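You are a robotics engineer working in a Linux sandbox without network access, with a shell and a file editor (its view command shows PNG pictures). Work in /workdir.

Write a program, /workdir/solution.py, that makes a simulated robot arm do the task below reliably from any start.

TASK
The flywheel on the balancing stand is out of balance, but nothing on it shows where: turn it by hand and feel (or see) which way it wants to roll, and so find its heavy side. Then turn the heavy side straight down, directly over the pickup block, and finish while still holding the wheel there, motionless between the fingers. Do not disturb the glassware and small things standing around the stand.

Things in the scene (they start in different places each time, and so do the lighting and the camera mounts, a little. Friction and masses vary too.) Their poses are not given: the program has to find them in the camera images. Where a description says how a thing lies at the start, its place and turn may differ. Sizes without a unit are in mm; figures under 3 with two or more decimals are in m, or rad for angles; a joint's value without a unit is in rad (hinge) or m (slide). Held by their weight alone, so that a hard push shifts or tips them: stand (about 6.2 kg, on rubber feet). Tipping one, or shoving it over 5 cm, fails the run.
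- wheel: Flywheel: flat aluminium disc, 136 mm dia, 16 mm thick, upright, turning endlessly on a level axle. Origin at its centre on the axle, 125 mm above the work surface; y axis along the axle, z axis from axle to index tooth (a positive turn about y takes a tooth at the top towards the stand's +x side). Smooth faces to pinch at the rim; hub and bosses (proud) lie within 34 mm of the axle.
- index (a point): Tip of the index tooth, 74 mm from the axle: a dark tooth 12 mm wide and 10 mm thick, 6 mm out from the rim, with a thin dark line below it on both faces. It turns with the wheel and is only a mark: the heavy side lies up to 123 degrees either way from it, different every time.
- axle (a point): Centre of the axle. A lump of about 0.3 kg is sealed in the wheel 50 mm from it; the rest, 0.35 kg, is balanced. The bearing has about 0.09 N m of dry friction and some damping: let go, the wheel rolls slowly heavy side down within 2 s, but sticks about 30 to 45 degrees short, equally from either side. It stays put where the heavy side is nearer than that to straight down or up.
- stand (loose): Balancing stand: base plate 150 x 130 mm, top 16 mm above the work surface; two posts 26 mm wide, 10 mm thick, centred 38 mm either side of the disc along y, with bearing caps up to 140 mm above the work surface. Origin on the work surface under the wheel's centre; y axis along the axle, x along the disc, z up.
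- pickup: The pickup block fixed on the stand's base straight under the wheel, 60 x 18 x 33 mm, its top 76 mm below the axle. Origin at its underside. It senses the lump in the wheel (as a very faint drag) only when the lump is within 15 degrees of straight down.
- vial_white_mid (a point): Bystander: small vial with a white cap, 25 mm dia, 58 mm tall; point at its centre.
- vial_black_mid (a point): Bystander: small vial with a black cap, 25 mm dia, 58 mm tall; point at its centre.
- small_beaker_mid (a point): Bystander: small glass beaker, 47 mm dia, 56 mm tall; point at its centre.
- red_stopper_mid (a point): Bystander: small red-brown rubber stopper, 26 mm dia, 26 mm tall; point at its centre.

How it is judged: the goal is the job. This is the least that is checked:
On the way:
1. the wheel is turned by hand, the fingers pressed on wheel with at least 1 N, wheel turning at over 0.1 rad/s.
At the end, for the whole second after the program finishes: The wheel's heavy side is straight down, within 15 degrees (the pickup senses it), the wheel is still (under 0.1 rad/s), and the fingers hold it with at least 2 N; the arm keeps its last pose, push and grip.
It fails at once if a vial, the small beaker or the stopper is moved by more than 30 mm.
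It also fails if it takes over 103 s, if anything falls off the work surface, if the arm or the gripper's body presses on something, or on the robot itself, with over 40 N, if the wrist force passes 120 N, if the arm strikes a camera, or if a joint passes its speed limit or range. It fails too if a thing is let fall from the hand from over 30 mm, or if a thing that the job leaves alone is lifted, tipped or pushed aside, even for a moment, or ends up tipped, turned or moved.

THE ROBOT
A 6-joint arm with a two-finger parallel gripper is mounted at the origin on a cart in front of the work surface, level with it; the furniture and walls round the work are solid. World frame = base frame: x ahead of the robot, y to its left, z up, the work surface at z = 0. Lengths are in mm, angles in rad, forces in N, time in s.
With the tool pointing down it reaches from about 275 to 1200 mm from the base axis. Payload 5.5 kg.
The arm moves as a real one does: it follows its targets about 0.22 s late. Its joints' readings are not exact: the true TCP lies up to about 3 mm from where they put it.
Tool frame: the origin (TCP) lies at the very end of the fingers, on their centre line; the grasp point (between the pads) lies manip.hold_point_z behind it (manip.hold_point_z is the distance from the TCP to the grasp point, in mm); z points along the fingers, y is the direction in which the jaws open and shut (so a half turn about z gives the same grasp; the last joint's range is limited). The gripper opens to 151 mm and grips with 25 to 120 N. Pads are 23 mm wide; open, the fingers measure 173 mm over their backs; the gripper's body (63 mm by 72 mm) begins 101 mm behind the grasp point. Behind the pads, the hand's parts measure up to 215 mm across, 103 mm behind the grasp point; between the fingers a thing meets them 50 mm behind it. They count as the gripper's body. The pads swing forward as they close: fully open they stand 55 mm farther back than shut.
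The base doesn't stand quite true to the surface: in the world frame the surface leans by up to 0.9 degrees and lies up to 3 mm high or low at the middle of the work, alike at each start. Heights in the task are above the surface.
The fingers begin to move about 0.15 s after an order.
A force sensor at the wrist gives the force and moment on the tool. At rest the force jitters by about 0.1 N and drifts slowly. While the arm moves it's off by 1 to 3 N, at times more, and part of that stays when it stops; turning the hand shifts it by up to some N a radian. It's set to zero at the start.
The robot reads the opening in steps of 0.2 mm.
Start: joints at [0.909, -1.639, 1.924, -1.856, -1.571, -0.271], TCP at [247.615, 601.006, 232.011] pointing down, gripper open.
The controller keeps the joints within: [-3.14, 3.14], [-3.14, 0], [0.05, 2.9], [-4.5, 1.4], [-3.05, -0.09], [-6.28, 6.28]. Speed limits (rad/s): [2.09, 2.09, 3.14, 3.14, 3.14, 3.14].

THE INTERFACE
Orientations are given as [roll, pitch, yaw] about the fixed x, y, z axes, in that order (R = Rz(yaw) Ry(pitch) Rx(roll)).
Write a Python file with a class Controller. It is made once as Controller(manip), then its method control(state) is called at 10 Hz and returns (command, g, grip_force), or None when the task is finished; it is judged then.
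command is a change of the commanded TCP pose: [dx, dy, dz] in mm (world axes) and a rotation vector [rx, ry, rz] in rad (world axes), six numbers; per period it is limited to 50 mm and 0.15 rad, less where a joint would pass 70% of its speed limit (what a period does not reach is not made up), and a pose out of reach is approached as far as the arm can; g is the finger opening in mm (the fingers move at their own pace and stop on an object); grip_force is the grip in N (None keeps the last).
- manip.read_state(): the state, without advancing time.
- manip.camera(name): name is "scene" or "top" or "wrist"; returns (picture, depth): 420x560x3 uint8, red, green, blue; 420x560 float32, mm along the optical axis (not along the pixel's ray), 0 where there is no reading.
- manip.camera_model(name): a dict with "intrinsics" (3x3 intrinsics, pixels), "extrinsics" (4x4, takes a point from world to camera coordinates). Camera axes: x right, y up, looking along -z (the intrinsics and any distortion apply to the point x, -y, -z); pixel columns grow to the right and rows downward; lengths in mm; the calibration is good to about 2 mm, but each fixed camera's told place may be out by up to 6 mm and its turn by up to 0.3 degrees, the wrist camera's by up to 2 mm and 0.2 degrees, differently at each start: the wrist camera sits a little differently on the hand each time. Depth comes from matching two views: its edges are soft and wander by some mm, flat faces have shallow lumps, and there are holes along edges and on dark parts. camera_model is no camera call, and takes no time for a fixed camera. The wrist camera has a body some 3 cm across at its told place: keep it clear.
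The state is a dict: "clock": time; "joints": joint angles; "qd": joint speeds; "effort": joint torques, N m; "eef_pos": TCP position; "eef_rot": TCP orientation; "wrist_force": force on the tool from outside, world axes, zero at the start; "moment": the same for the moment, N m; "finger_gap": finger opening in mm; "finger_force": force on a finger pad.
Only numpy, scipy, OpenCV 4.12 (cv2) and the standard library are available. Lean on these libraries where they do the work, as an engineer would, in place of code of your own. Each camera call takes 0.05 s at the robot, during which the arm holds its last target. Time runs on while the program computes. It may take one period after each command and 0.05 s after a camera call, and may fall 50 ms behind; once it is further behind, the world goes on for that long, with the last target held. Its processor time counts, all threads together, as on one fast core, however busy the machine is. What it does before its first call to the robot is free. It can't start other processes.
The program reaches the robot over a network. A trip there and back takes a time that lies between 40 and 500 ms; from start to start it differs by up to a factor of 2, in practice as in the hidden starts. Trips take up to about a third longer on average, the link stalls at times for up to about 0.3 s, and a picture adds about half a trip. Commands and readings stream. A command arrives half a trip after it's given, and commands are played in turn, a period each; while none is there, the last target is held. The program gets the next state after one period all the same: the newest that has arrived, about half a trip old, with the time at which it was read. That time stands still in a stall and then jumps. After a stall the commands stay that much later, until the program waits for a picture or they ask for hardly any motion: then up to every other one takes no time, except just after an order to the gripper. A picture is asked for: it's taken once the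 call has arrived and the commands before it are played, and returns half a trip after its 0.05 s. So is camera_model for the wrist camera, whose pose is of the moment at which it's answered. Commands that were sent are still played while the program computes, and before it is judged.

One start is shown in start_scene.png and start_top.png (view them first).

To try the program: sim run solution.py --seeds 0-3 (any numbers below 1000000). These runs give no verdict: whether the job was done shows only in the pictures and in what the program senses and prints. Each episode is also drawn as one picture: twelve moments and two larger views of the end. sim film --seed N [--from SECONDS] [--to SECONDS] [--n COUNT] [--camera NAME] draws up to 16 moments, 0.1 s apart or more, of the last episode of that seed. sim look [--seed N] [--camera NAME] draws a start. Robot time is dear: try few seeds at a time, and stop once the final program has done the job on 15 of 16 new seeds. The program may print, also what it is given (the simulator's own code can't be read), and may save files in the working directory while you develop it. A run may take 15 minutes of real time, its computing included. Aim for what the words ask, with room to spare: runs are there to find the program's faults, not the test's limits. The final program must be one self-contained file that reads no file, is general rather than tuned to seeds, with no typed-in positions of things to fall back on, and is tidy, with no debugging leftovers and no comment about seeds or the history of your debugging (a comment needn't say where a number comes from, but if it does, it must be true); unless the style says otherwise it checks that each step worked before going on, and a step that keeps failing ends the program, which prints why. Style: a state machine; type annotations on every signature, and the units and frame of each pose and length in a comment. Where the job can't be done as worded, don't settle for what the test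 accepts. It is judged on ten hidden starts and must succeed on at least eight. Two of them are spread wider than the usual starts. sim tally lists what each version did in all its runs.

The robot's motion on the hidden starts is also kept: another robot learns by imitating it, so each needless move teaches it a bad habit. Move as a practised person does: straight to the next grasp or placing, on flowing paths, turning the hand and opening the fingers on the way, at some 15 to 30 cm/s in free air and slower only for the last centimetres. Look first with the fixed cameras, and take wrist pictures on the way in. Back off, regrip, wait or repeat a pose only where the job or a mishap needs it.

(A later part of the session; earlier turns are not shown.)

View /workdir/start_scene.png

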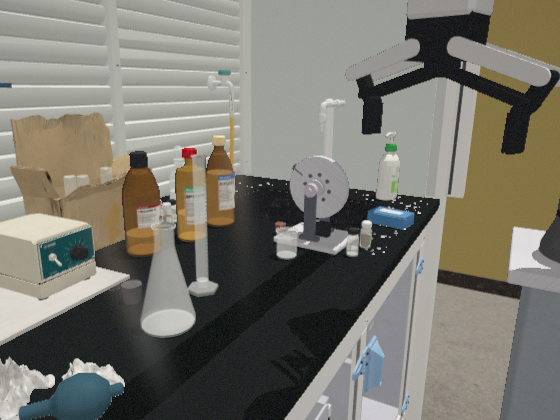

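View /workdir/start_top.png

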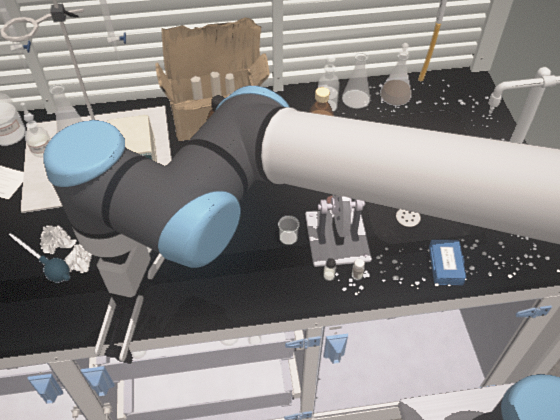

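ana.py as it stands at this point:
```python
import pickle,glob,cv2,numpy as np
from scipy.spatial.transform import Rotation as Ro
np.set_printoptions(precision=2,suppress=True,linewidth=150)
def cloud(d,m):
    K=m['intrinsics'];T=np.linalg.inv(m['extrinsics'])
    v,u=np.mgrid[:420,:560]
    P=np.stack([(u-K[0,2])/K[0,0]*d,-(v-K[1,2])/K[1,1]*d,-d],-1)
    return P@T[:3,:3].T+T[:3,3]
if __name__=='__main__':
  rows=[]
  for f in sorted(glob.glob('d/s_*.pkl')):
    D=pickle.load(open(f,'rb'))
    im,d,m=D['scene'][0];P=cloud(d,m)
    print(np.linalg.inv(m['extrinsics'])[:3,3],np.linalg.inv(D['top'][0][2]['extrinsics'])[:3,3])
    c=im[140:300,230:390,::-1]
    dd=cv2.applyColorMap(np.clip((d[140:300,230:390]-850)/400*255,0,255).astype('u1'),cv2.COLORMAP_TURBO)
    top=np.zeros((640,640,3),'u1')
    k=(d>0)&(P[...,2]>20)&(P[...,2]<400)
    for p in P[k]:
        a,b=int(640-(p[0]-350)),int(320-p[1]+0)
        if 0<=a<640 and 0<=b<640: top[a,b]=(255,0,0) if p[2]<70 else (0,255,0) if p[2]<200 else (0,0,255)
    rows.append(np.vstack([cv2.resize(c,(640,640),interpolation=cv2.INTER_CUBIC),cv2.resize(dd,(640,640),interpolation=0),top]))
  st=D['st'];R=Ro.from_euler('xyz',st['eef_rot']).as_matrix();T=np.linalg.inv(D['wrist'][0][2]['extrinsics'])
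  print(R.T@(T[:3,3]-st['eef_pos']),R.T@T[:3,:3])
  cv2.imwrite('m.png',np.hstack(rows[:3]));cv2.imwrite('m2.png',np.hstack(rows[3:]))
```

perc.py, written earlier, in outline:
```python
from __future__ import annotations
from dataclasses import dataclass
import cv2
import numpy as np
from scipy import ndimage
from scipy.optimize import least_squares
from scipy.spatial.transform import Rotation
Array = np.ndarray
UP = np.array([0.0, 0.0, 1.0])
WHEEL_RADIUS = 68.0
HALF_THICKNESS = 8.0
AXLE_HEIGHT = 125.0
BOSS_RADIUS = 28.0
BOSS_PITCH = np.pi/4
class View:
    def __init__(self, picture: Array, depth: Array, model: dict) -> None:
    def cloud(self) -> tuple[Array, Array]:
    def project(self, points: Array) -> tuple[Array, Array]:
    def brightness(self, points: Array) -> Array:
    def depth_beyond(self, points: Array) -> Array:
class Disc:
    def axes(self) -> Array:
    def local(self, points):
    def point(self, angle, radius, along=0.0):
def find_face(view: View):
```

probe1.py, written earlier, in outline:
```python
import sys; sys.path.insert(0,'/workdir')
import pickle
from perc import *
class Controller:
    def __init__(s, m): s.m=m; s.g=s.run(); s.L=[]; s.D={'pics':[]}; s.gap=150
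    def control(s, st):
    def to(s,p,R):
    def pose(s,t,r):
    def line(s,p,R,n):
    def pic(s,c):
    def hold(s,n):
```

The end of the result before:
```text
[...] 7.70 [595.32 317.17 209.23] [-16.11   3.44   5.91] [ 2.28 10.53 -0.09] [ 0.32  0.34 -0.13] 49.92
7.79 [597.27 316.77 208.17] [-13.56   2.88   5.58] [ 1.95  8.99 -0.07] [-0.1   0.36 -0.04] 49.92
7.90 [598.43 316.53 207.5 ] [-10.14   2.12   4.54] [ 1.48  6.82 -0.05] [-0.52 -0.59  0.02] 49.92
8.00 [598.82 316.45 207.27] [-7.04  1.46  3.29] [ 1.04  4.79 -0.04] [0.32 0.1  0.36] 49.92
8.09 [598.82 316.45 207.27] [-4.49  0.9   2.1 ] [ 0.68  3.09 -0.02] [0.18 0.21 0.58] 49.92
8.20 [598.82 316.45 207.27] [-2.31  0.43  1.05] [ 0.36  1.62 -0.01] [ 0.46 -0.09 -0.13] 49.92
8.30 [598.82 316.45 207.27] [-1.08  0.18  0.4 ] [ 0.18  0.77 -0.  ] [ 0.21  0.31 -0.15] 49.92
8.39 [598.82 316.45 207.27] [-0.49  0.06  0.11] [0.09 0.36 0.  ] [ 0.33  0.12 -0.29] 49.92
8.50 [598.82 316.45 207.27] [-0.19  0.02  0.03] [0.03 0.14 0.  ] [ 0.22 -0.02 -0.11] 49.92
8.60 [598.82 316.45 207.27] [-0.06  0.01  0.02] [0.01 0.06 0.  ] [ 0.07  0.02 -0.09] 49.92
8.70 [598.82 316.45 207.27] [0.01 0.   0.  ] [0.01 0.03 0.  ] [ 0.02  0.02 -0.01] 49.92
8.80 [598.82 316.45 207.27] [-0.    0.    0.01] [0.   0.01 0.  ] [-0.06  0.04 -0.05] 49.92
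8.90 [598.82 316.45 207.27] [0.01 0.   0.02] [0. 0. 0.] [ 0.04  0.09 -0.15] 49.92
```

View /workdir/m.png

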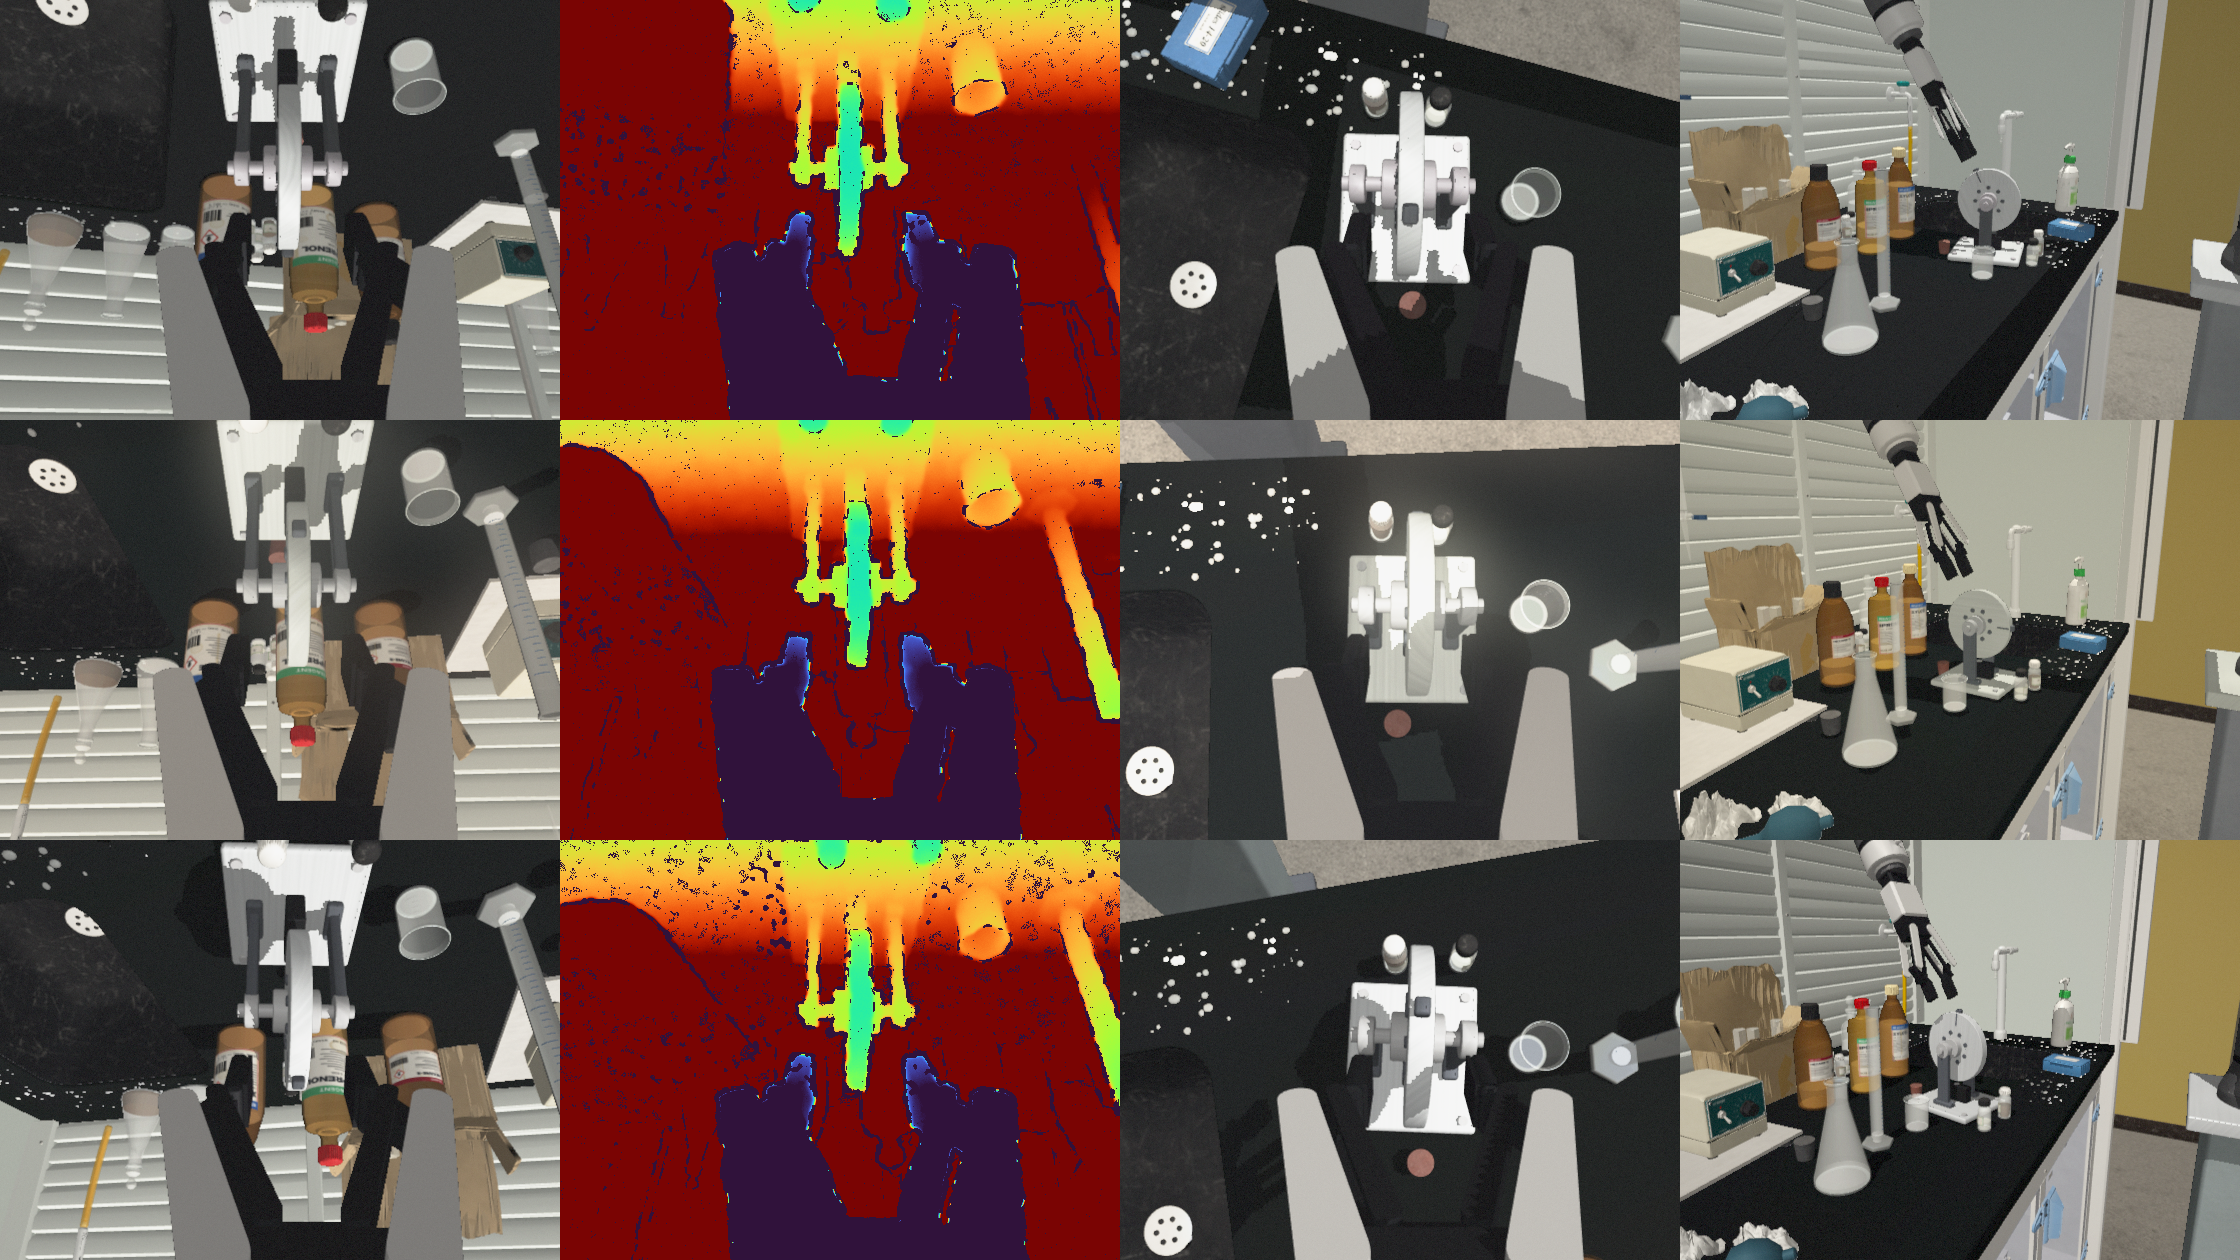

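```bash
cd /workdir; cat >> perc.py <<'E'

def fit_rim(view, guess, edges=True):
    points, solid = view.cloud()
    points = points[solid]
    local = guess.local(points)
    near = (np.abs(np.hypot(local[:, 0], local[:, 2]) - WHEEL_RADIUS) < 20) & (np.abs(local[:, 1]) < 24) & (local[:, 2] > -45)
    points = points[near]
    disc = Disc(guess.centre + np.median(local[near, 1]) * guess.axes[:, 1], guess.yaw)
    for band in (15.0, 6.0, 4.0):
        local = disc.local(points)
        rim = local[(np.abs(np.hypot(local[:, 0], local[:, 2]) - WHEEL_RADIUS) < band) & (np.abs(local[:, 1]) < 13)]
        slope, offset = np.polyfit(rim[:, 0], rim[:, 1], 1)
        crown = rim[np.abs(rim[:, 1] - offset - slope * rim[:, 0]) < 4.0][:, [0, 2]]
        fit = least_squares(lambda c: np.linalg.norm(crown - c, axis=1) - WHEEL_RADIUS, np.zeros(2), loss="soft_l1")
        disc = Disc(disc.centre + disc.axes @ [fit.x[0], offset, fit.x[1]], disc.yaw + np.arctan(slope))
    if not edges: return disc
    eye = disc.local(view.eye)
    arc = np.arctan2(eye[0], eye[2]) + np.radians(np.arange(-70, 71, 2.0))
    shifts = np.arange(-3, 3.01, 0.1); turns = np.radians(np.arange(-4, 4.01, 0.2))
    along = shifts[:, None, None] + np.outer(turns, WHEEL_RADIUS * np.sin(arc))
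    score = 0.0
    for side in (-HALF_THICKNESS, HALF_THICKNESS):
        step = view.brightness(disc.point(arc, WHEEL_RADIUS, along + side - 0.5)) - view.brightness(disc.point(arc, WHEEL_RADIUS, along + side + 0.5))
        score = score + np.sqrt(np.abs(step)).mean(axis=-1)
    i, j = np.unravel_index(np.argmax(score), score.shape)
    return Disc(disc.centre + shifts[i] * disc.axes[:, 1], disc.yaw + turns[j])
E
cat > t3.py <<'E'
from ana import *
from perc import *
for f in sorted(glob.glob('d/w_*.pkl')):
    D=pickle.load(open(f,'rb'));F=Disc(*D['F']);G=Disc(F.point(0,0,-8),F.yaw);print('scene',G.centre,np.degrees(G.yaw))
    for c,im,d,m,st in D['pics']:
        if c=='wrist':
            v=View(im,d,m);a=fit_rim(v,G,False);b=fit_rim(v,G)
            print(G.local(a.centre),'%.2f'%np.degrees(a.yaw),G.local(b.centre),'%.2f'%np.degrees(b.yaw))
    L=np.array([G.local(s['eef_pos']) for s,*_ in D['L'][-34:]]);print(np.hypot(L[:,0],L[:,2])-95,L[:,1])
E
python3 t3.py
```

```text
scene [549.24 226.29 125.  ] 15.023821176873323
[ 5.14 -3.96 -0.52] 13.49 [ 5.16 -3.36 -0.52] 14.29
[ 5.34 -3.7  -0.95] 14.01 [ 5.34 -3.5  -0.95] 14.21
[ 4.81 -2.29 -1.45] 13.35 [ 4.8  -2.49 -1.45] 13.95
[ 0.68  0.02  0.   -0.04 -0.05 -0.08 -0.11 -0.15 -0.17 -0.22 -0.26 -0.31 -0.33 -0.33 -0.33 -0.31 -0.27 -0.24 -0.22 -0.22 -0.19 -0.16 -0.17 -0.17
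 -0.18 -0.19 -0.11 -0.17 -0.15 -0.09 -0.06 -0.01 -0.   -0.01] [-0.01  0.   -0.02  0.02  0.01 -0.02 -0.05 -0.09 -0.13 -0.18 -0.23 -0.27 -0.28 -0.3  -0.29 -0.28 -0.27 -0.24 -0.2  -0.19 -0.15 -0.13 -0.11 -0.09
 -0.08 -0.06 -0.06 -0.05 -0.04 -0.02 -0.01 -0.01 -0.02  0.01]
scene [554.29 322.46 125.  ] -3.1391484038948967
[ 4.86  4.2  -3.56] -2.44 [ 4.86  4.1  -3.56] -2.64
[ 5.36  3.98 -3.49] -2.81 [ 5.36  4.08 -3.49] -2.61
[ 4.94  3.79 -3.33] -3.84 [ 4.94  4.09 -3.33] -3.44
[ 0.71  0.02  0.   -0.03 -0.11 -0.21 -0.4  -0.65 -0.93 -1.26 -1.46 -1.61 -1.69 -1.69 -1.61 -1.48 -1.33 -1.16 -1.   -0.85 -0.7  -0.59 -0.48 -0.41
 -0.34 -0.28 -0.21 -0.2  -0.16 -0.09 -0.04 -0.02 -0.02  0.  ] [-0.02 -0.01 -0.   -0.02 -0.02  0.02  0.1   0.21  0.33  0.43  0.51  0.56  0.57  0.55  0.51  0.48  0.41  0.35  0.29  0.24  0.17  0.12  0.07  0.03
  0.   -0.03 -0.04 -0.05 -0.05 -0.03 -0.01 -0.01  0.01 -0.  ]
scene [552.3  326.07 125.  ] -11.685774908491119
[13.26  2.44 -2.44] -14.22 [13.32  3.74 -2.44] -13.42
[13.36  2.82 -3.26] -13.83 [13.39  3.52 -3.26] -13.63
[14.07  3.68 -2.57] -14.15 [14.06  3.48 -2.57] -14.35
[ 0.59  0.02 -0.   -0.04 -0.11 -0.23 -0.41 -0.65 -0.94 -1.23 -1.56 -1.71 -1.82 -1.87 -1.85 -1.75 -1.6  -1.44 -1.26 -1.09 -0.93 -0.77 -0.64 -0.52
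 -0.41 -0.33 -0.23 -0.2  -0.15 -0.07 -0.02  0.    0.01  0.02] [-0.03 -0.    0.02 -0.03 -0.02  0.02  0.11  0.23  0.35  0.46  0.54  0.58  0.59  0.57  0.52  0.47  0.41  0.34  0.28  0.22  0.16  0.11  0.07  0.02
  0.   -0.03 -0.05 -0.04 -0.04 -0.02 -0.    0.    0.    0.  ]
```

```bash
cd /workdir; cat >> perc.py <<'E'

DIAL_HALF = 85
def darkness(view, face):
    z, x = np.mgrid[-DIAL_HALF:DIAL_HALF + 1, -DIAL_HALF:DIAL_HALF + 1]
    flat = view.brightness(face.centre + x[..., None] * face.axes[:, 0] + z[..., None] * UP)
    closed = cv2.morphologyEx(flat, cv2.MORPH_CLOSE, cv2.getStructuringElement(cv2.MORPH_ELLIPSE, (13, 13)))
    return cv2.GaussianBlur((closed - flat) / (closed + 20), (0, 0), 1.0)
def polar(img, angle, radius, shift):
    return ndimage.map_coordinates(img, np.broadcast_arrays(DIAL_HALF + shift[1] + radius * np.cos(angle), DIAL_HALF + shift[0] + radius * np.sin(angle)), order=1)
def read_dial(view, face, search):
    img = darkness(view, face)
    ring = np.arange(8) * BOSS_PITCH
    def match(x, z, phase):
        a = np.asarray(phase)[..., None] + ring + BOSS_PITCH / 2
        s=(np.asarray(x)[..., None], np.asarray(z)[..., None])
        return polar(img, a, 29.0, s).sum(-1)
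    g = np.meshgrid(np.arange(-search, search + .1), np.arange(-search, search + .1), np.radians(np.arange(0, 45, 2.5)))
    sc = match(*g); i = np.argmax(sc)
    from scipy.optimize import minimize
    x0=np.array([a.flat[i] for a in g])
    r = minimize(lambda p: -match(*p), x0, method='Nelder-Mead', options=dict(initial_simplex=np.vstack([x0,x0+np.diag([.5,.5,.02])]),xatol=.003))
    a = (r.x[2] + ring)[:, None]; rad = np.arange(46, 63, 2.0)
    ridge = polar(img, a, rad, r.x) - np.maximum(polar(img, a - 4 / rad, rad, r.x), polar(img, a + 4 / rad, rad, r.x))
    return r.x[:2], np.degrees(r.x[2]), -r.fun, np.median(ridge, axis=1)
E
cat > probe2.py <<'E'
import sys; sys.path.insert(0,'/workdir')
import pickle
from perc import *
import probe1
class Controller(probe1.Controller):
    def pose(s,t,r):
        t=np.radians(t)
        return s.W.point(t,r), Rotation.from_euler('z',s.W.yaw)*Rotation.from_euler('y',t+np.pi)
    def arc(s,a,b,n):
        for i in range(1,n+1):
            yield s.to(*s.pose(a+(b-a)*(.5-.5*np.cos(np.pi*i/n)),45))
    def watch(s,n):
        for i in range(n):
            yield from s.hold(1); s.pic('scene')
    def run(s):
        s.p=np.array(s.st['eef_pos']); s.R=Rotation.from_euler('xyz',s.st['eef_rot'])
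        s.F=find_face(s.pic('scene')); s.D['F']=(s.F.centre,s.F.yaw); s.gap=36
        s.W=Disc(s.F.point(0,0,-8),s.F.yaw)
        yield from s.line(*s.pose(-45,110),26)
        yield from s.hold(6); s.W=fit_rim(s.pic('wrist'),s.W); s.D['W']=(s.W.centre,s.W.yaw)
        yield from s.line(*s.pose(-45,45),12)
        yield from s.hold(5)
        for g in (24,20,18,17,16,15,14,10):
            s.gap=g; yield from s.hold(5)
        s.pic('scene')
        yield from s.arc(-45,40,40)
        yield from s.hold(8); s.pic('scene');s.pic('wrist')
        s.gap=28
        yield from s.watch(12)
        s.pic('wrist')
E
sim run probe2.py --seeds 2; cat > t4.py <<'E'
from ana import *
from perc import *
import os
f=max(glob.glob('d/w_*.pkl'),key=os.path.getmtime)
D=pickle.load(open(f,'rb'));F=Disc(*D['F']);W=Disc(*D['W'])
for st,p,q,g in D['L'][28:]:
    l=W.local(st['eef_pos']);t=np.arctan2(l[0],l[2]);R=W.axes@Ro.from_euler('y',t).as_matrix()
    print('%.2f g%.0f tilt %.1f y %.2f r %.2f'%(st['clock'],g,np.degrees(t),l[1],np.hypot(l[0],l[2])),st['wrist_force']@R,st['moment']@R,'%.1f %.1f'%(st['finger_gap'],st['finger_force']))
ims=[]
for c,im,d,m,st in D['pics']:
    v=View(im,d,m)
    if c=='scene':
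        r=read_dial(v,F,15);print('%.2f'%st['clock'],r[0],'%.1f %.2f'%r[1:3],r[3])
        z,x=np.mgrid[100:-100:-.5,-100:100:.5];ims.append(v.brightness(F.centre+x[...,None]*F.axes[:,0]+z[...,None]*UP).astype('u1'))
    else:
        T=np.linalg.inv(m['extrinsics']);R=Ro.from_euler('xyz',st['eef_rot']).as_matrix();print('he',R.T@(T[:3,3]-st['eef_pos']))
cv2.imwrite('m.png',np.vstack([np.hstack(ims[k:k+5]) for k in (0,5,10)]))
E
python3 t4.py
```

View /workdir/m.png

```text
seed 2: ran (20.06 s, 0.05 s of it while the program computed)
  peaks (forces smoothed over 0.04 s; joint_speed as a share of its limit): {'wrist_N': 49.46, 'joint_speed': 0.42}
  printed:
    0.7857142857142857
seed 2 drawn, picture: /workdir/pics/film_10_2.png
1 run
2.99 g36 tilt -49.2 y -4.43 r 123.62 [ 0.11 -0.41 -0.26] [-0.11  2.22  0.02] 35.9 0.0
3.09 g36 tilt -48.8 y -5.68 r 122.37 [-0.1   0.1  -0.06] [-0.08  2.24  0.02] 35.9 0.0
3.19 g36 tilt -48.5 y -6.22 r 121.82 [-0.1   0.02  0.13] [-0.08  2.25  0.02] 35.9 0.0
3.29 g36 tilt -48.4 y -6.44 r 121.60 [-0.05  0.04  0.01] [-0.07  2.25  0.02] 35.9 0.0
3.39 g36 tilt -48.4 y -6.54 r 121.51 [0.07 0.11 0.08] [-0.06  2.25  0.01] 35.9 0.0
3.77 g36 tilt -48.3 y -6.59 r 121.45 [0.02 0.14 0.13] [-0.06  2.25  0.03] 35.9 0.0
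3.88 g36 tilt -48.3 y -6.59 r 121.37 [0.07 0.17 0.33] [-0.06  2.25  0.04] 35.9 0.0
3.98 g36 tilt -48.3 y -6.51 r 120.75 [-0.03  0.2   0.41] [-0.07  2.24  0.03] 35.9 0.0
4.08 g36 tilt -48.3 y -6.30 r 118.70 [0.08 0.04 0.03] [-0.07  2.27  0.05] 35.9 0.0
4.17 g36 tilt -48.2 y -5.95 r 114.81 [-0.62 -0.03  1.27] [-0.05  2.25  0.02] 35.9 0.0
4.28 g36 tilt -48.1 y -5.40 r 109.02 [0.21 0.28 0.49] [-0.06  2.28  0.01] 35.9 0.0
4.38 g36 tilt -47.9 y -4.73 r 101.55 [-0.47 -0.15  0.83] [-0.05  2.26  0.01] 35.9 0.0
4.47 g36 tilt -47.7 y -3.95 r 92.88 [-0.26  0.47  1.13] [-0.04  2.26  0.02] 35.9 0.0
4.58 g36 tilt -47.4 y -3.13 r 83.57 [-0.07  0.5   0.27] [-0.03  2.27 -0.01] 35.9 0.0
4.67 g36 tilt -47.0 y -2.34 r 74.23 [0.33 0.14 0.42] [-0.02  2.25 -0.01] 35.9 0.0
4.77 g36 tilt -46.6 y -1.68 r 66.20 [ 0.2   0.49 -0.32] [-0.01  2.25  0.01] 35.9 0.0
4.88 g36 tilt -46.2 y -1.01 r 58.00 [ 0.32  0.09 -0.39] [-0.02  2.24 -0.02] 35.9 0.0
4.97 g36 tilt -45.8 y -0.57 r 52.21 [-0.69 -0.09 -0.48] [-0.01  2.26 -0.02] 35.9 0.0
5.08 g36 tilt -45.4 y -0.29 r 48.51 [-0.26  0.22 -0.41] [ 0.01  2.24 -0.02] 35.9 0.0
5.17 g36 tilt -45.2 y -0.15 r 46.53 [-0.22  0.07 -0.1 ] [-0.    2.26 -0.03] 35.9 0.0
5.28 g36 tilt -45.1 y -0.08 r 45.65 [-0.03  0.06  0.16] [-0.    2.25 -0.04] 35.9 0.0
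5.38 g24 tilt -45.0 y -0.03 r 45.26 [-0.25  0.27  0.29] [-0.01  2.27 -0.03] 35.9 0.0
5.47 g24 tilt -45.0 y -0.00 r 45.11 [-0.1   0.1   0.22] [-0.01  2.26 -0.03] 35.9 0.0
5.58 g24 tilt -45.0 y 0.00 r 45.05 [-0.2   0.13  0.39] [ 0.    2.26 -0.03] 35.9 0.0
5.67 g24 tilt -45.0 y -0.00 r 45.02 [-0.18  0.1   0.31] [-0.    2.26 -0.02] 28.4 0.0
5.78 g24 tilt -45.0 y -0.00 r 45.01 [-0.16  0.05  0.31] [ 0.    2.23 -0.02] 24.0 0.0
5.88 g20 tilt -45.0 y 0.01 r 45.00 [-0.15  0.13  0.42] [-0.01  2.25 -0.03] 24.0 0.0
5.97 g20 tilt -45.0 y 0.00 r 45.00 [-0.1   0.07  0.35] [-0.    2.26 -0.03] 24.0 0.0
6.08 g20 tilt -45.0 y -0.00 r 45.00 [-0.02  0.06  0.36] [-0.    2.25 -0.02] 24.0 0.0
6.17 g20 tilt -45.0 y -0.00 r 45.00 [-0.06  0.13  0.46] [ 0.    2.25 -0.02] 20.2 0.0
6.28 g20 tilt -45.0 y 0.00 r 45.00 [-0.15  0.14  0.37] [-0.    2.25 -0.02] 20.0 0.0
6.38 g18 tilt -45.0 y -0.01 r 44.99 [-0.13  0.15  0.38] [-0.01  2.25 -0.04] 20.0 0.0
6.47 g18 tilt -45.0 y 0.01 r 45.00 [-0.11  0.07  0.36] [-0.01  2.24 -0.03] 20.0 0.0
6.58 g18 tilt -45.0 y 0.00 r 44.99 [-0.15  0.03  0.26] [ 0.02  2.26 -0.03] 20.0 0.0
6.67 g18 tilt -45.0 y -0.03 r 45.00 [-0.18 -1.12  1.43] [-0.5   2.23 -0.01] 18.0 0.6
6.78 g18 tilt -45.0 y -0.07 r 44.99 [-0.15 -0.87  1.29] [-0.39  2.24 -0.03] 18.0 0.5
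6.88 g17 tilt -45.0 y -0.06 r 45.00 [-0.06 -0.97  1.26] [-0.4   2.25 -0.01] 18.0 0.5
6.97 g17 tilt -45.0 y -0.07 r 44.99 [-0.09 -0.94  1.3 ] [-0.41  2.25 -0.02] 18.0 0.5
7.08 g17 tilt -45.0 y -0.06 r 45.00 [-0.05 -0.81  1.23] [-0.39  2.25 -0.03] 18.0 0.5
7.17 g17 tilt -44.9 y -0.27 r 44.99 [-0.   -4.33  5.32] [-1.84  2.25 -0.  ] 17.1 2.3
7.28 g17 tilt -44.9 y -0.29 r 45.02 [ 0.13 -4.26  5.19] [-1.77  2.23  0.  ] 17.1 2.2
7.38 g16 tilt -44.9 y -0.29 r 45.01 [-0.06 -4.2   5.06] [-1.76  2.24  0.  ] 17.1 2.2
7.47 g16 tilt -45.0 y -0.30 r 45.01 [-0.07 -4.25  5.17] [-1.74  2.25 -0.01] 17.1 2.2
7.58 g16 tilt -44.9 y -0.30 r 45.01 [-0.03 -4.15  4.99] [-1.74  2.24  0.01] 17.1 2.2
7.67 g16 tilt -44.9 y -0.52 r 45.00 [ 0.03 -7.98  8.96] [-3.22  2.23  0.02] 16.1 4.0
7.78 g16 tilt -44.9 y -0.54 r 45.01 [ 0.02 -7.58  8.48] [-3.13  2.22 -0.  ] 16.1 3.9
7.88 g15 tilt -44.9 y -0.54 r 45.00 [-0.04 -7.69  8.53] [-3.12  2.2  -0.  ] 16.1 3.9
7.97 g15 tilt -44.9 y -0.53 r 45.00 [ 0.05 -7.62  8.53] [-3.12  2.22  0.01] 16.1 3.9
8.07 g15 tilt -44.9 y -0.53 r 45.01 [ 0.02 -7.64  8.65] [-3.12  2.22  0.02] 16.1 3.9
8.18 g15 tilt -44.8 y -0.59 r 45.05 [-0.48 -9.37 13.03] [-3.81  2.38  0.09] 15.4 13.0
8.28 g15 tilt -44.9 y -0.59 r 45.06 [-0.35 -9.32 12.55] [-3.79  2.33  0.1 ] 15.4 13.1
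8.37 g14 tilt -44.9 y -0.59 r 45.06 [-0.37 -9.16 12.58] [-3.76  2.33  0.1 ] 15.4 13.1
8.47 g14 tilt -44.9 y -0.60 r 45.06 [-0.33 -9.2  12.49] [-3.77  2.33  0.08] 15.4 13.1
8.57 g14 tilt -44.9 y -0.58 r 45.06 [-0.39 -9.14 12.47] [-3.77  2.31  0.08] 15.4 13.1
8.68 g14 tilt -44.8 y -0.58 r 45.11 [-0.78 -9.83 16.16] [-4.07  2.52  0.11] 14.8 23.9
8.78 g14 tilt -44.8 y -0.57 r 45.12 [-0.67 -9.91 15.84] [-4.03  2.47  0.11] 14.8 23.9
8.88 g10 tilt -44.8 y -0.58 r 45.12 [-0.74 -9.91 15.68] [-4.05  2.47  0.1 ] 14.8 23.9
8.97 g10 tilt -44.8 y -0.57 r 45.12 [-0.65 -9.96 15.78] [-4.06  2.48  0.11] 14.8 23.9
9.07 g10 tilt -44.8 y -0.58 r 45.12 [-0.74 -9.91 15.89] [-4.03  2.47  0.11] 14.8 23.9
9.18 g10 tilt -44.8 y -0.57 r 45.12 [-0.73 -9.86 15.73] [-4.05  2.47  0.11] 14.8 23.9
9.28 g10 tilt -44.8 y -0.57 r 45.12 [-0.66 -9.9  15.67] [-4.04  2.46  0.11] 14.8 23.9
9.37 g10 tilt -44.8 y -0.57 r 45.12 [-0.84 -9.83 15.79] [-4.05  2.47  0.1 ] 14.8 23.9
9.67 g10 tilt -44.8 y -0.57 r 45.12 [-0.76 -9.82 15.79] [-4.03  2.47  0.11] 14.8 23.9
9.77 g10 tilt -44.8 y -0.57 r 45.12 [-0.72 -9.83 15.84] [-4.04  2.47  0.11] 14.8 23.9
9.87 g10 tilt -44.9 y -0.57 r 45.10 [-1.65 -9.51 16.07] [-3.91  2.73  0.11] 14.8 23.9
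9.97 g10 tilt -44.7 y -0.57 r 45.08 [-1.54 -9.88 17.12] [-3.95  2.72  0.12] 14.8 24.0
10.07 g10 tilt -44.3 y -0.56 r 45.08 [ -1.49 -10.27  18.61] [-4.15  2.71  0.11] 14.8 24.2
10.17 g10 tilt -43.6 y -0.51 r 45.07 [ -1.74 -10.93  20.55] [-4.46  2.75  0.11] 14.8 24.5
10.26 g10 tilt -42.7 y -0.48 r 45.04 [ -2.09 -12.15  23.35] [-4.84  2.86  0.1 ] 14.8 24.9
10.36 g10 tilt -41.4 y -0.44 r 45.01 [ -2.53 -13.21  26.6 ] [-5.33  2.99  0.07] 14.8 25.3
10.47 g10 tilt -39.8 y -0.36 r 45.00 [ -3.77 -14.47  31.15] [-5.96  3.2   0.04] 14.8 25.9
10.57 g10 tilt -38.0 y -0.30 r 44.98 [ -4.63 -15.91  35.19] [-6.62  3.49 -0.03] 14.8 26.5
10.67 g10 tilt -35.9 y -0.21 r 45.01 [ -5.68 -17.4   39.35] [-7.33  3.8  -0.1 ] 14.8 27.0
10.77 g10 tilt -33.6 y -0.15 r 45.02 [ -5.98 -18.5   40.14] [-7.64  3.89 -0.17] 14.8 27.1
10.87 g10 tilt -31.2 y -0.08 r 45.04 [ -6.94 -19.89  43.75] [-8.06  4.03 -0.23] 14.8 27.6
10.97 g10 tilt -28.5 y -0.03 r 45.07 [ -7.74 -19.92  44.01] [-8.29  4.18 -0.3 ] 14.8 27.6
11.07 g10 tilt -25.7 y 0.01 r 45.14 [ -8.38 -20.64  44.35] [-8.32  4.24 -0.37] 14.8 27.6
11.17 g10 tilt -22.8 y 0.02 r 45.20 [ -8.6  -20.04  42.42] [-8.24  4.11 -0.42] 14.8 27.4
11.27 g10 tilt -19.8 y 0.01 r 45.27 [ -8.   -19.61  39.91] [-8.03  3.79 -0.45] 14.8 27.2
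11.37 g10 tilt -16.7 y -0.01 r 45.28 [ -8.2  -19.69  37.5 ] [-7.75  3.79 -0.48] 14.8 26.8
11.47 g10 tilt -13.7 y -0.06 r 45.38 [ -7.33 -18.17  34.97] [-7.38  3.48 -0.48] 14.8 26.4
11.57 g10 tilt -10.5 y -0.09 r 45.47 [ -6.98 -17.16  32.46] [-6.95  3.15 -0.51] 14.8 26.1
11.67 g10 tilt -7.3 y -0.11 r 45.57 [ -6.54 -15.78  29.9 ] [-6.51  2.75 -0.51] 14.8 25.8
11.77 g10 tilt -4.0 y -0.14 r 45.65 [ -5.85 -14.62  28.71] [-6.11  2.33 -0.52] 14.8 25.5
11.87 g10 tilt -0.8 y -0.19 r 45.74 [ -4.67 -14.47  26.44] [-5.74  1.9  -0.52] 14.8 25.3
11.97 g10 tilt 2.5 y -0.22 r 45.83 [ -4.42 -12.72  25.11] [-5.42  1.45 -0.51] 14.8 25.0
12.07 g10 tilt 5.7 y -0.25 r 45.91 [ -3.32 -12.18  22.83] [-5.08  0.94 -0.52] 14.8 24.8
12.17 g10 tilt 8.9 y -0.29 r 45.98 [ -2.39 -11.09  20.66] [-4.81  0.46 -0.54] 14.8 24.6
12.26 g10 tilt 11.7 y -0.33 r 46.03 [ -1.6  -11.43  20.33] [-4.58  0.04 -0.54] 14.8 24.5
12.37 g10 tilt 15.0 y -0.37 r 46.09 [ -1.76 -10.21  19.11] [-4.36 -0.4  -0.53] 14.8 24.4
12.47 g10 tilt 18.0 y -0.39 r 46.15 [ -0.86 -10.82  18.6 ] [-4.19 -0.78 -0.55] 14.8 24.4
12.57 g10 tilt 20.8 y -0.43 r 46.19 [-0.08 -9.74 17.78] [-4.06 -1.11 -0.54] 14.8 24.3
12.67 g10 tilt 23.5 y -0.44 r 46.24 [ 0.02 -9.68 17.85] [-3.95 -1.42 -0.53] 14.8 24.3
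12.77 g10 tilt 26.1 y -0.48 r 46.28 [ 0.45 -9.1  17.53] [-3.86 -1.68 -0.54] 14.8 24.3
12.87 g10 tilt 28.5 y -0.49 r 46.31 [ 0.18 -8.39 17.08] [-3.79 -1.91 -0.55] 14.8 24.4
12.97 g10 tilt 30.7 y -0.52 r 46.33 [ 1.03 -9.17 16.89] [-3.75 -2.12 -0.54] 14.8 24.4
13.07 g10 tilt 32.7 y -0.53 r 46.37 [ 1.27 -8.81 16.46] [-3.71 -2.3  -0.56] 14.8 24.4
13.17 g10 tilt 34.5 y -0.56 r 46.45 [ 1.24 -8.79 17.43] [-3.7  -2.39 -0.57] 14.8 24.6
13.27 g10 tilt 36.1 y -0.57 r 46.46 [ 1.11 -8.11 17.  ] [-3.69 -2.48 -0.56] 14.8 24.6
13.37 g10 tilt 37.5 y -0.58 r 46.48 [ 1.48 -8.75 16.91] [-3.67 -2.57 -0.56] 14.8 24.6
13.46 g10 tilt 38.6 y -0.59 r 46.48 [ 1.29 -8.94 17.1 ] [-3.66 -2.66 -0.56] 14.8 24.6
13.57 g10 tilt 39.5 y -0.60 r 46.49 [ 1.39 -8.62 16.59] [-3.65 -2.73 -0.57] 14.8 24.7
13.67 g10 tilt 40.2 y -0.60 r 46.49 [ 1.7  -8.77 16.88] [-3.66 -2.79 -0.57] 14.8 24.7
13.77 g10 tilt 40.6 y -0.61 r 46.50 [ 1.83 -8.68 16.43] [-3.65 -2.83 -0.58] 14.8 24.7
13.87 g10 tilt 40.8 y -0.61 r 46.51 [ 1.91 -8.85 16.28] [-3.68 -2.88 -0.58] 14.8 24.7
13.97 g10 tilt 40.9 y -0.60 r 46.52 [ 1.77 -8.83 16.22] [-3.69 -2.94 -0.56] 14.8 24.6
14.07 g10 tilt 40.9 y -0.60 r 46.51 [ 1.98 -8.86 16.07] [-3.7  -2.97 -0.57] 14.8 24.6
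14.17 g10 tilt 40.9 y -0.60 r 46.52 [ 2.35 -8.73 16.03] [-3.66 -3.13 -0.56] 14.8 24.6
14.27 g10 tilt 40.9 y -0.60 r 46.52 [ 2.26 -8.66 15.95] [-3.66 -3.15 -0.56] 14.8 24.6
14.37 g28 tilt 40.9 y -0.59 r 46.53 [ 2.36 -8.62 15.89] [-3.67 -3.15 -0.56] 14.8 24.6
14.94 g28 tilt 40.9 y -0.61 r 46.51 [ 2.37 -8.7  15.94] [-3.68 -3.12 -0.56] 14.8 24.6
15.23 g28 tilt 40.0 y -0.03 r 45.07 [-0.12  0.08 -0.12] [ 0.   -2.05  0.03] 28.0 0.0
15.53 g28 tilt 40.0 y 0.00 r 45.02 [-0.11  0.11  0.04] [-0.01 -2.04  0.05] 28.0 0.0
15.81 g28 tilt 40.0 y 0.00 r 45.01 [ 0.05  0.14 -0.04] [-0.01 -2.04  0.03] 28.0 0.0
16.10 g28 tilt 40.0 y -0.00 r 45.01 [-0.11  0.11 -0.03] [-0.   -2.06  0.04] 28.0 0.0
16.39 g28 tilt 40.0 y 0.01 r 45.01 [-0.15  0.05  0.07] [ 0.01 -2.05  0.03] 28.0 0.0
16.68 g28 tilt 40.0 y 0.01 r 45.02 [-0.16  0.06 -0.02] [ 0.   -2.04  0.02] 28.0 0.0
17.09 g28 tilt 40.0 y 0.01 r 45.02 [-0.1   0.08  0.01] [ 0.   -2.05  0.04] 28.0 0.0
17.38 g28 tilt 40.0 y 0.01 r 45.01 [-0.07  0.13 -0.09] [ 0.   -2.05  0.04] 28.0 0.0
17.67 g28 tilt 40.0 y 0.00 r 45.00 [-0.02  0.05 -0.09] [-0.   -2.06  0.02] 28.0 0.0
17.96 g28 tilt 40.0 y 0.01 r 45.01 [-0.06  0.08 -0.1 ] [ 0.02 -2.05  0.03] 28.0 0.0
18.24 g28 tilt 40.0 y 0.00 r 45.01 [-0.07  0.25  0.03] [ 0.01 -2.06  0.04] 28.0 0.0
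0.14 [ 12.73 -10.72] 40.0 2.98 [-0.    0.   -0.01  0.   -0.    0.   -0.01  0.23]
he [ 100.53   -6.63 -222.54]
9.57 [ 13.46 -10.68] 39.8 2.94 [-0.    0.   -0.01 -0.01 -0.01  0.   -0.02  0.22]
14.56 [ 13.21 -10.  ] 34.0 2.86 [-0.03  0.21 -0.   -0.09 -0.    0.   -0.   -0.  ]
he [ 100.53   -6.62 -222.54]
15.12 [ 13.35 -10.35] 34.6 2.89 [-0.01  0.14 -0.   -0.14 -0.    0.   -0.    0.  ]
15.42 [ 14.64 -10.  ] 6.5 2.83 [ 0.   -0.   -0.11  0.01  0.   -0.   -0.   -0.  ]
15.71 [13.58 -9.67] 34.9 2.81 [-0.01 -0.   -0.02 -0.16 -0.   -0.    0.   -0.  ]
16.00 [ 14.37 -10.58] 3.2 3.01 [-0.   -0.05 -0.   -0.01 -0.    0.   -0.    0.  ]
16.29 [ 14.13 -10.  ] 6.5 2.98 [-0.   -0.02 -0.   -0.    0.   -0.   -0.    0.  ]
16.57 [ 14.73 -10.07] 7.0 2.84 [-0.   -0.01 -0.    0.    0.   -0.   -0.01  0.  ]
16.99 [ 14.63 -10.05] 7.8 2.76 [-0.   -0.02 -0.   -0.01 -0.   -0.   -0.   -0.  ]
17.27 [ 14.91 -10.09] 8.1 2.79 [-0.   -0.01  0.   -0.01  0.   -0.   -0.    0.  ]
17.57 [ 14.9 -10.1] 8.2 2.76 [-0.   -0.06 -0.   -0.   -0.   -0.   -0.    0.  ]
17.86 [ 14.9  -10.11] 8.3 2.74 [-0.   -0.01 -0.   -0.01  0.   -0.   -0.01 -0.  ]
18.15 [ 14.89 -10.09] 8.3 2.75 [-0.   -0.01 -0.   -0.01  0.   -0.   -0.    0.01]
18.44 [ 14.89 -10.11] 8.3 2.77 [-0.   -0.01  0.   -0.01 -0.    0.   -0.    0.  ]
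he [ 100.53   -6.63 -222.54]
```

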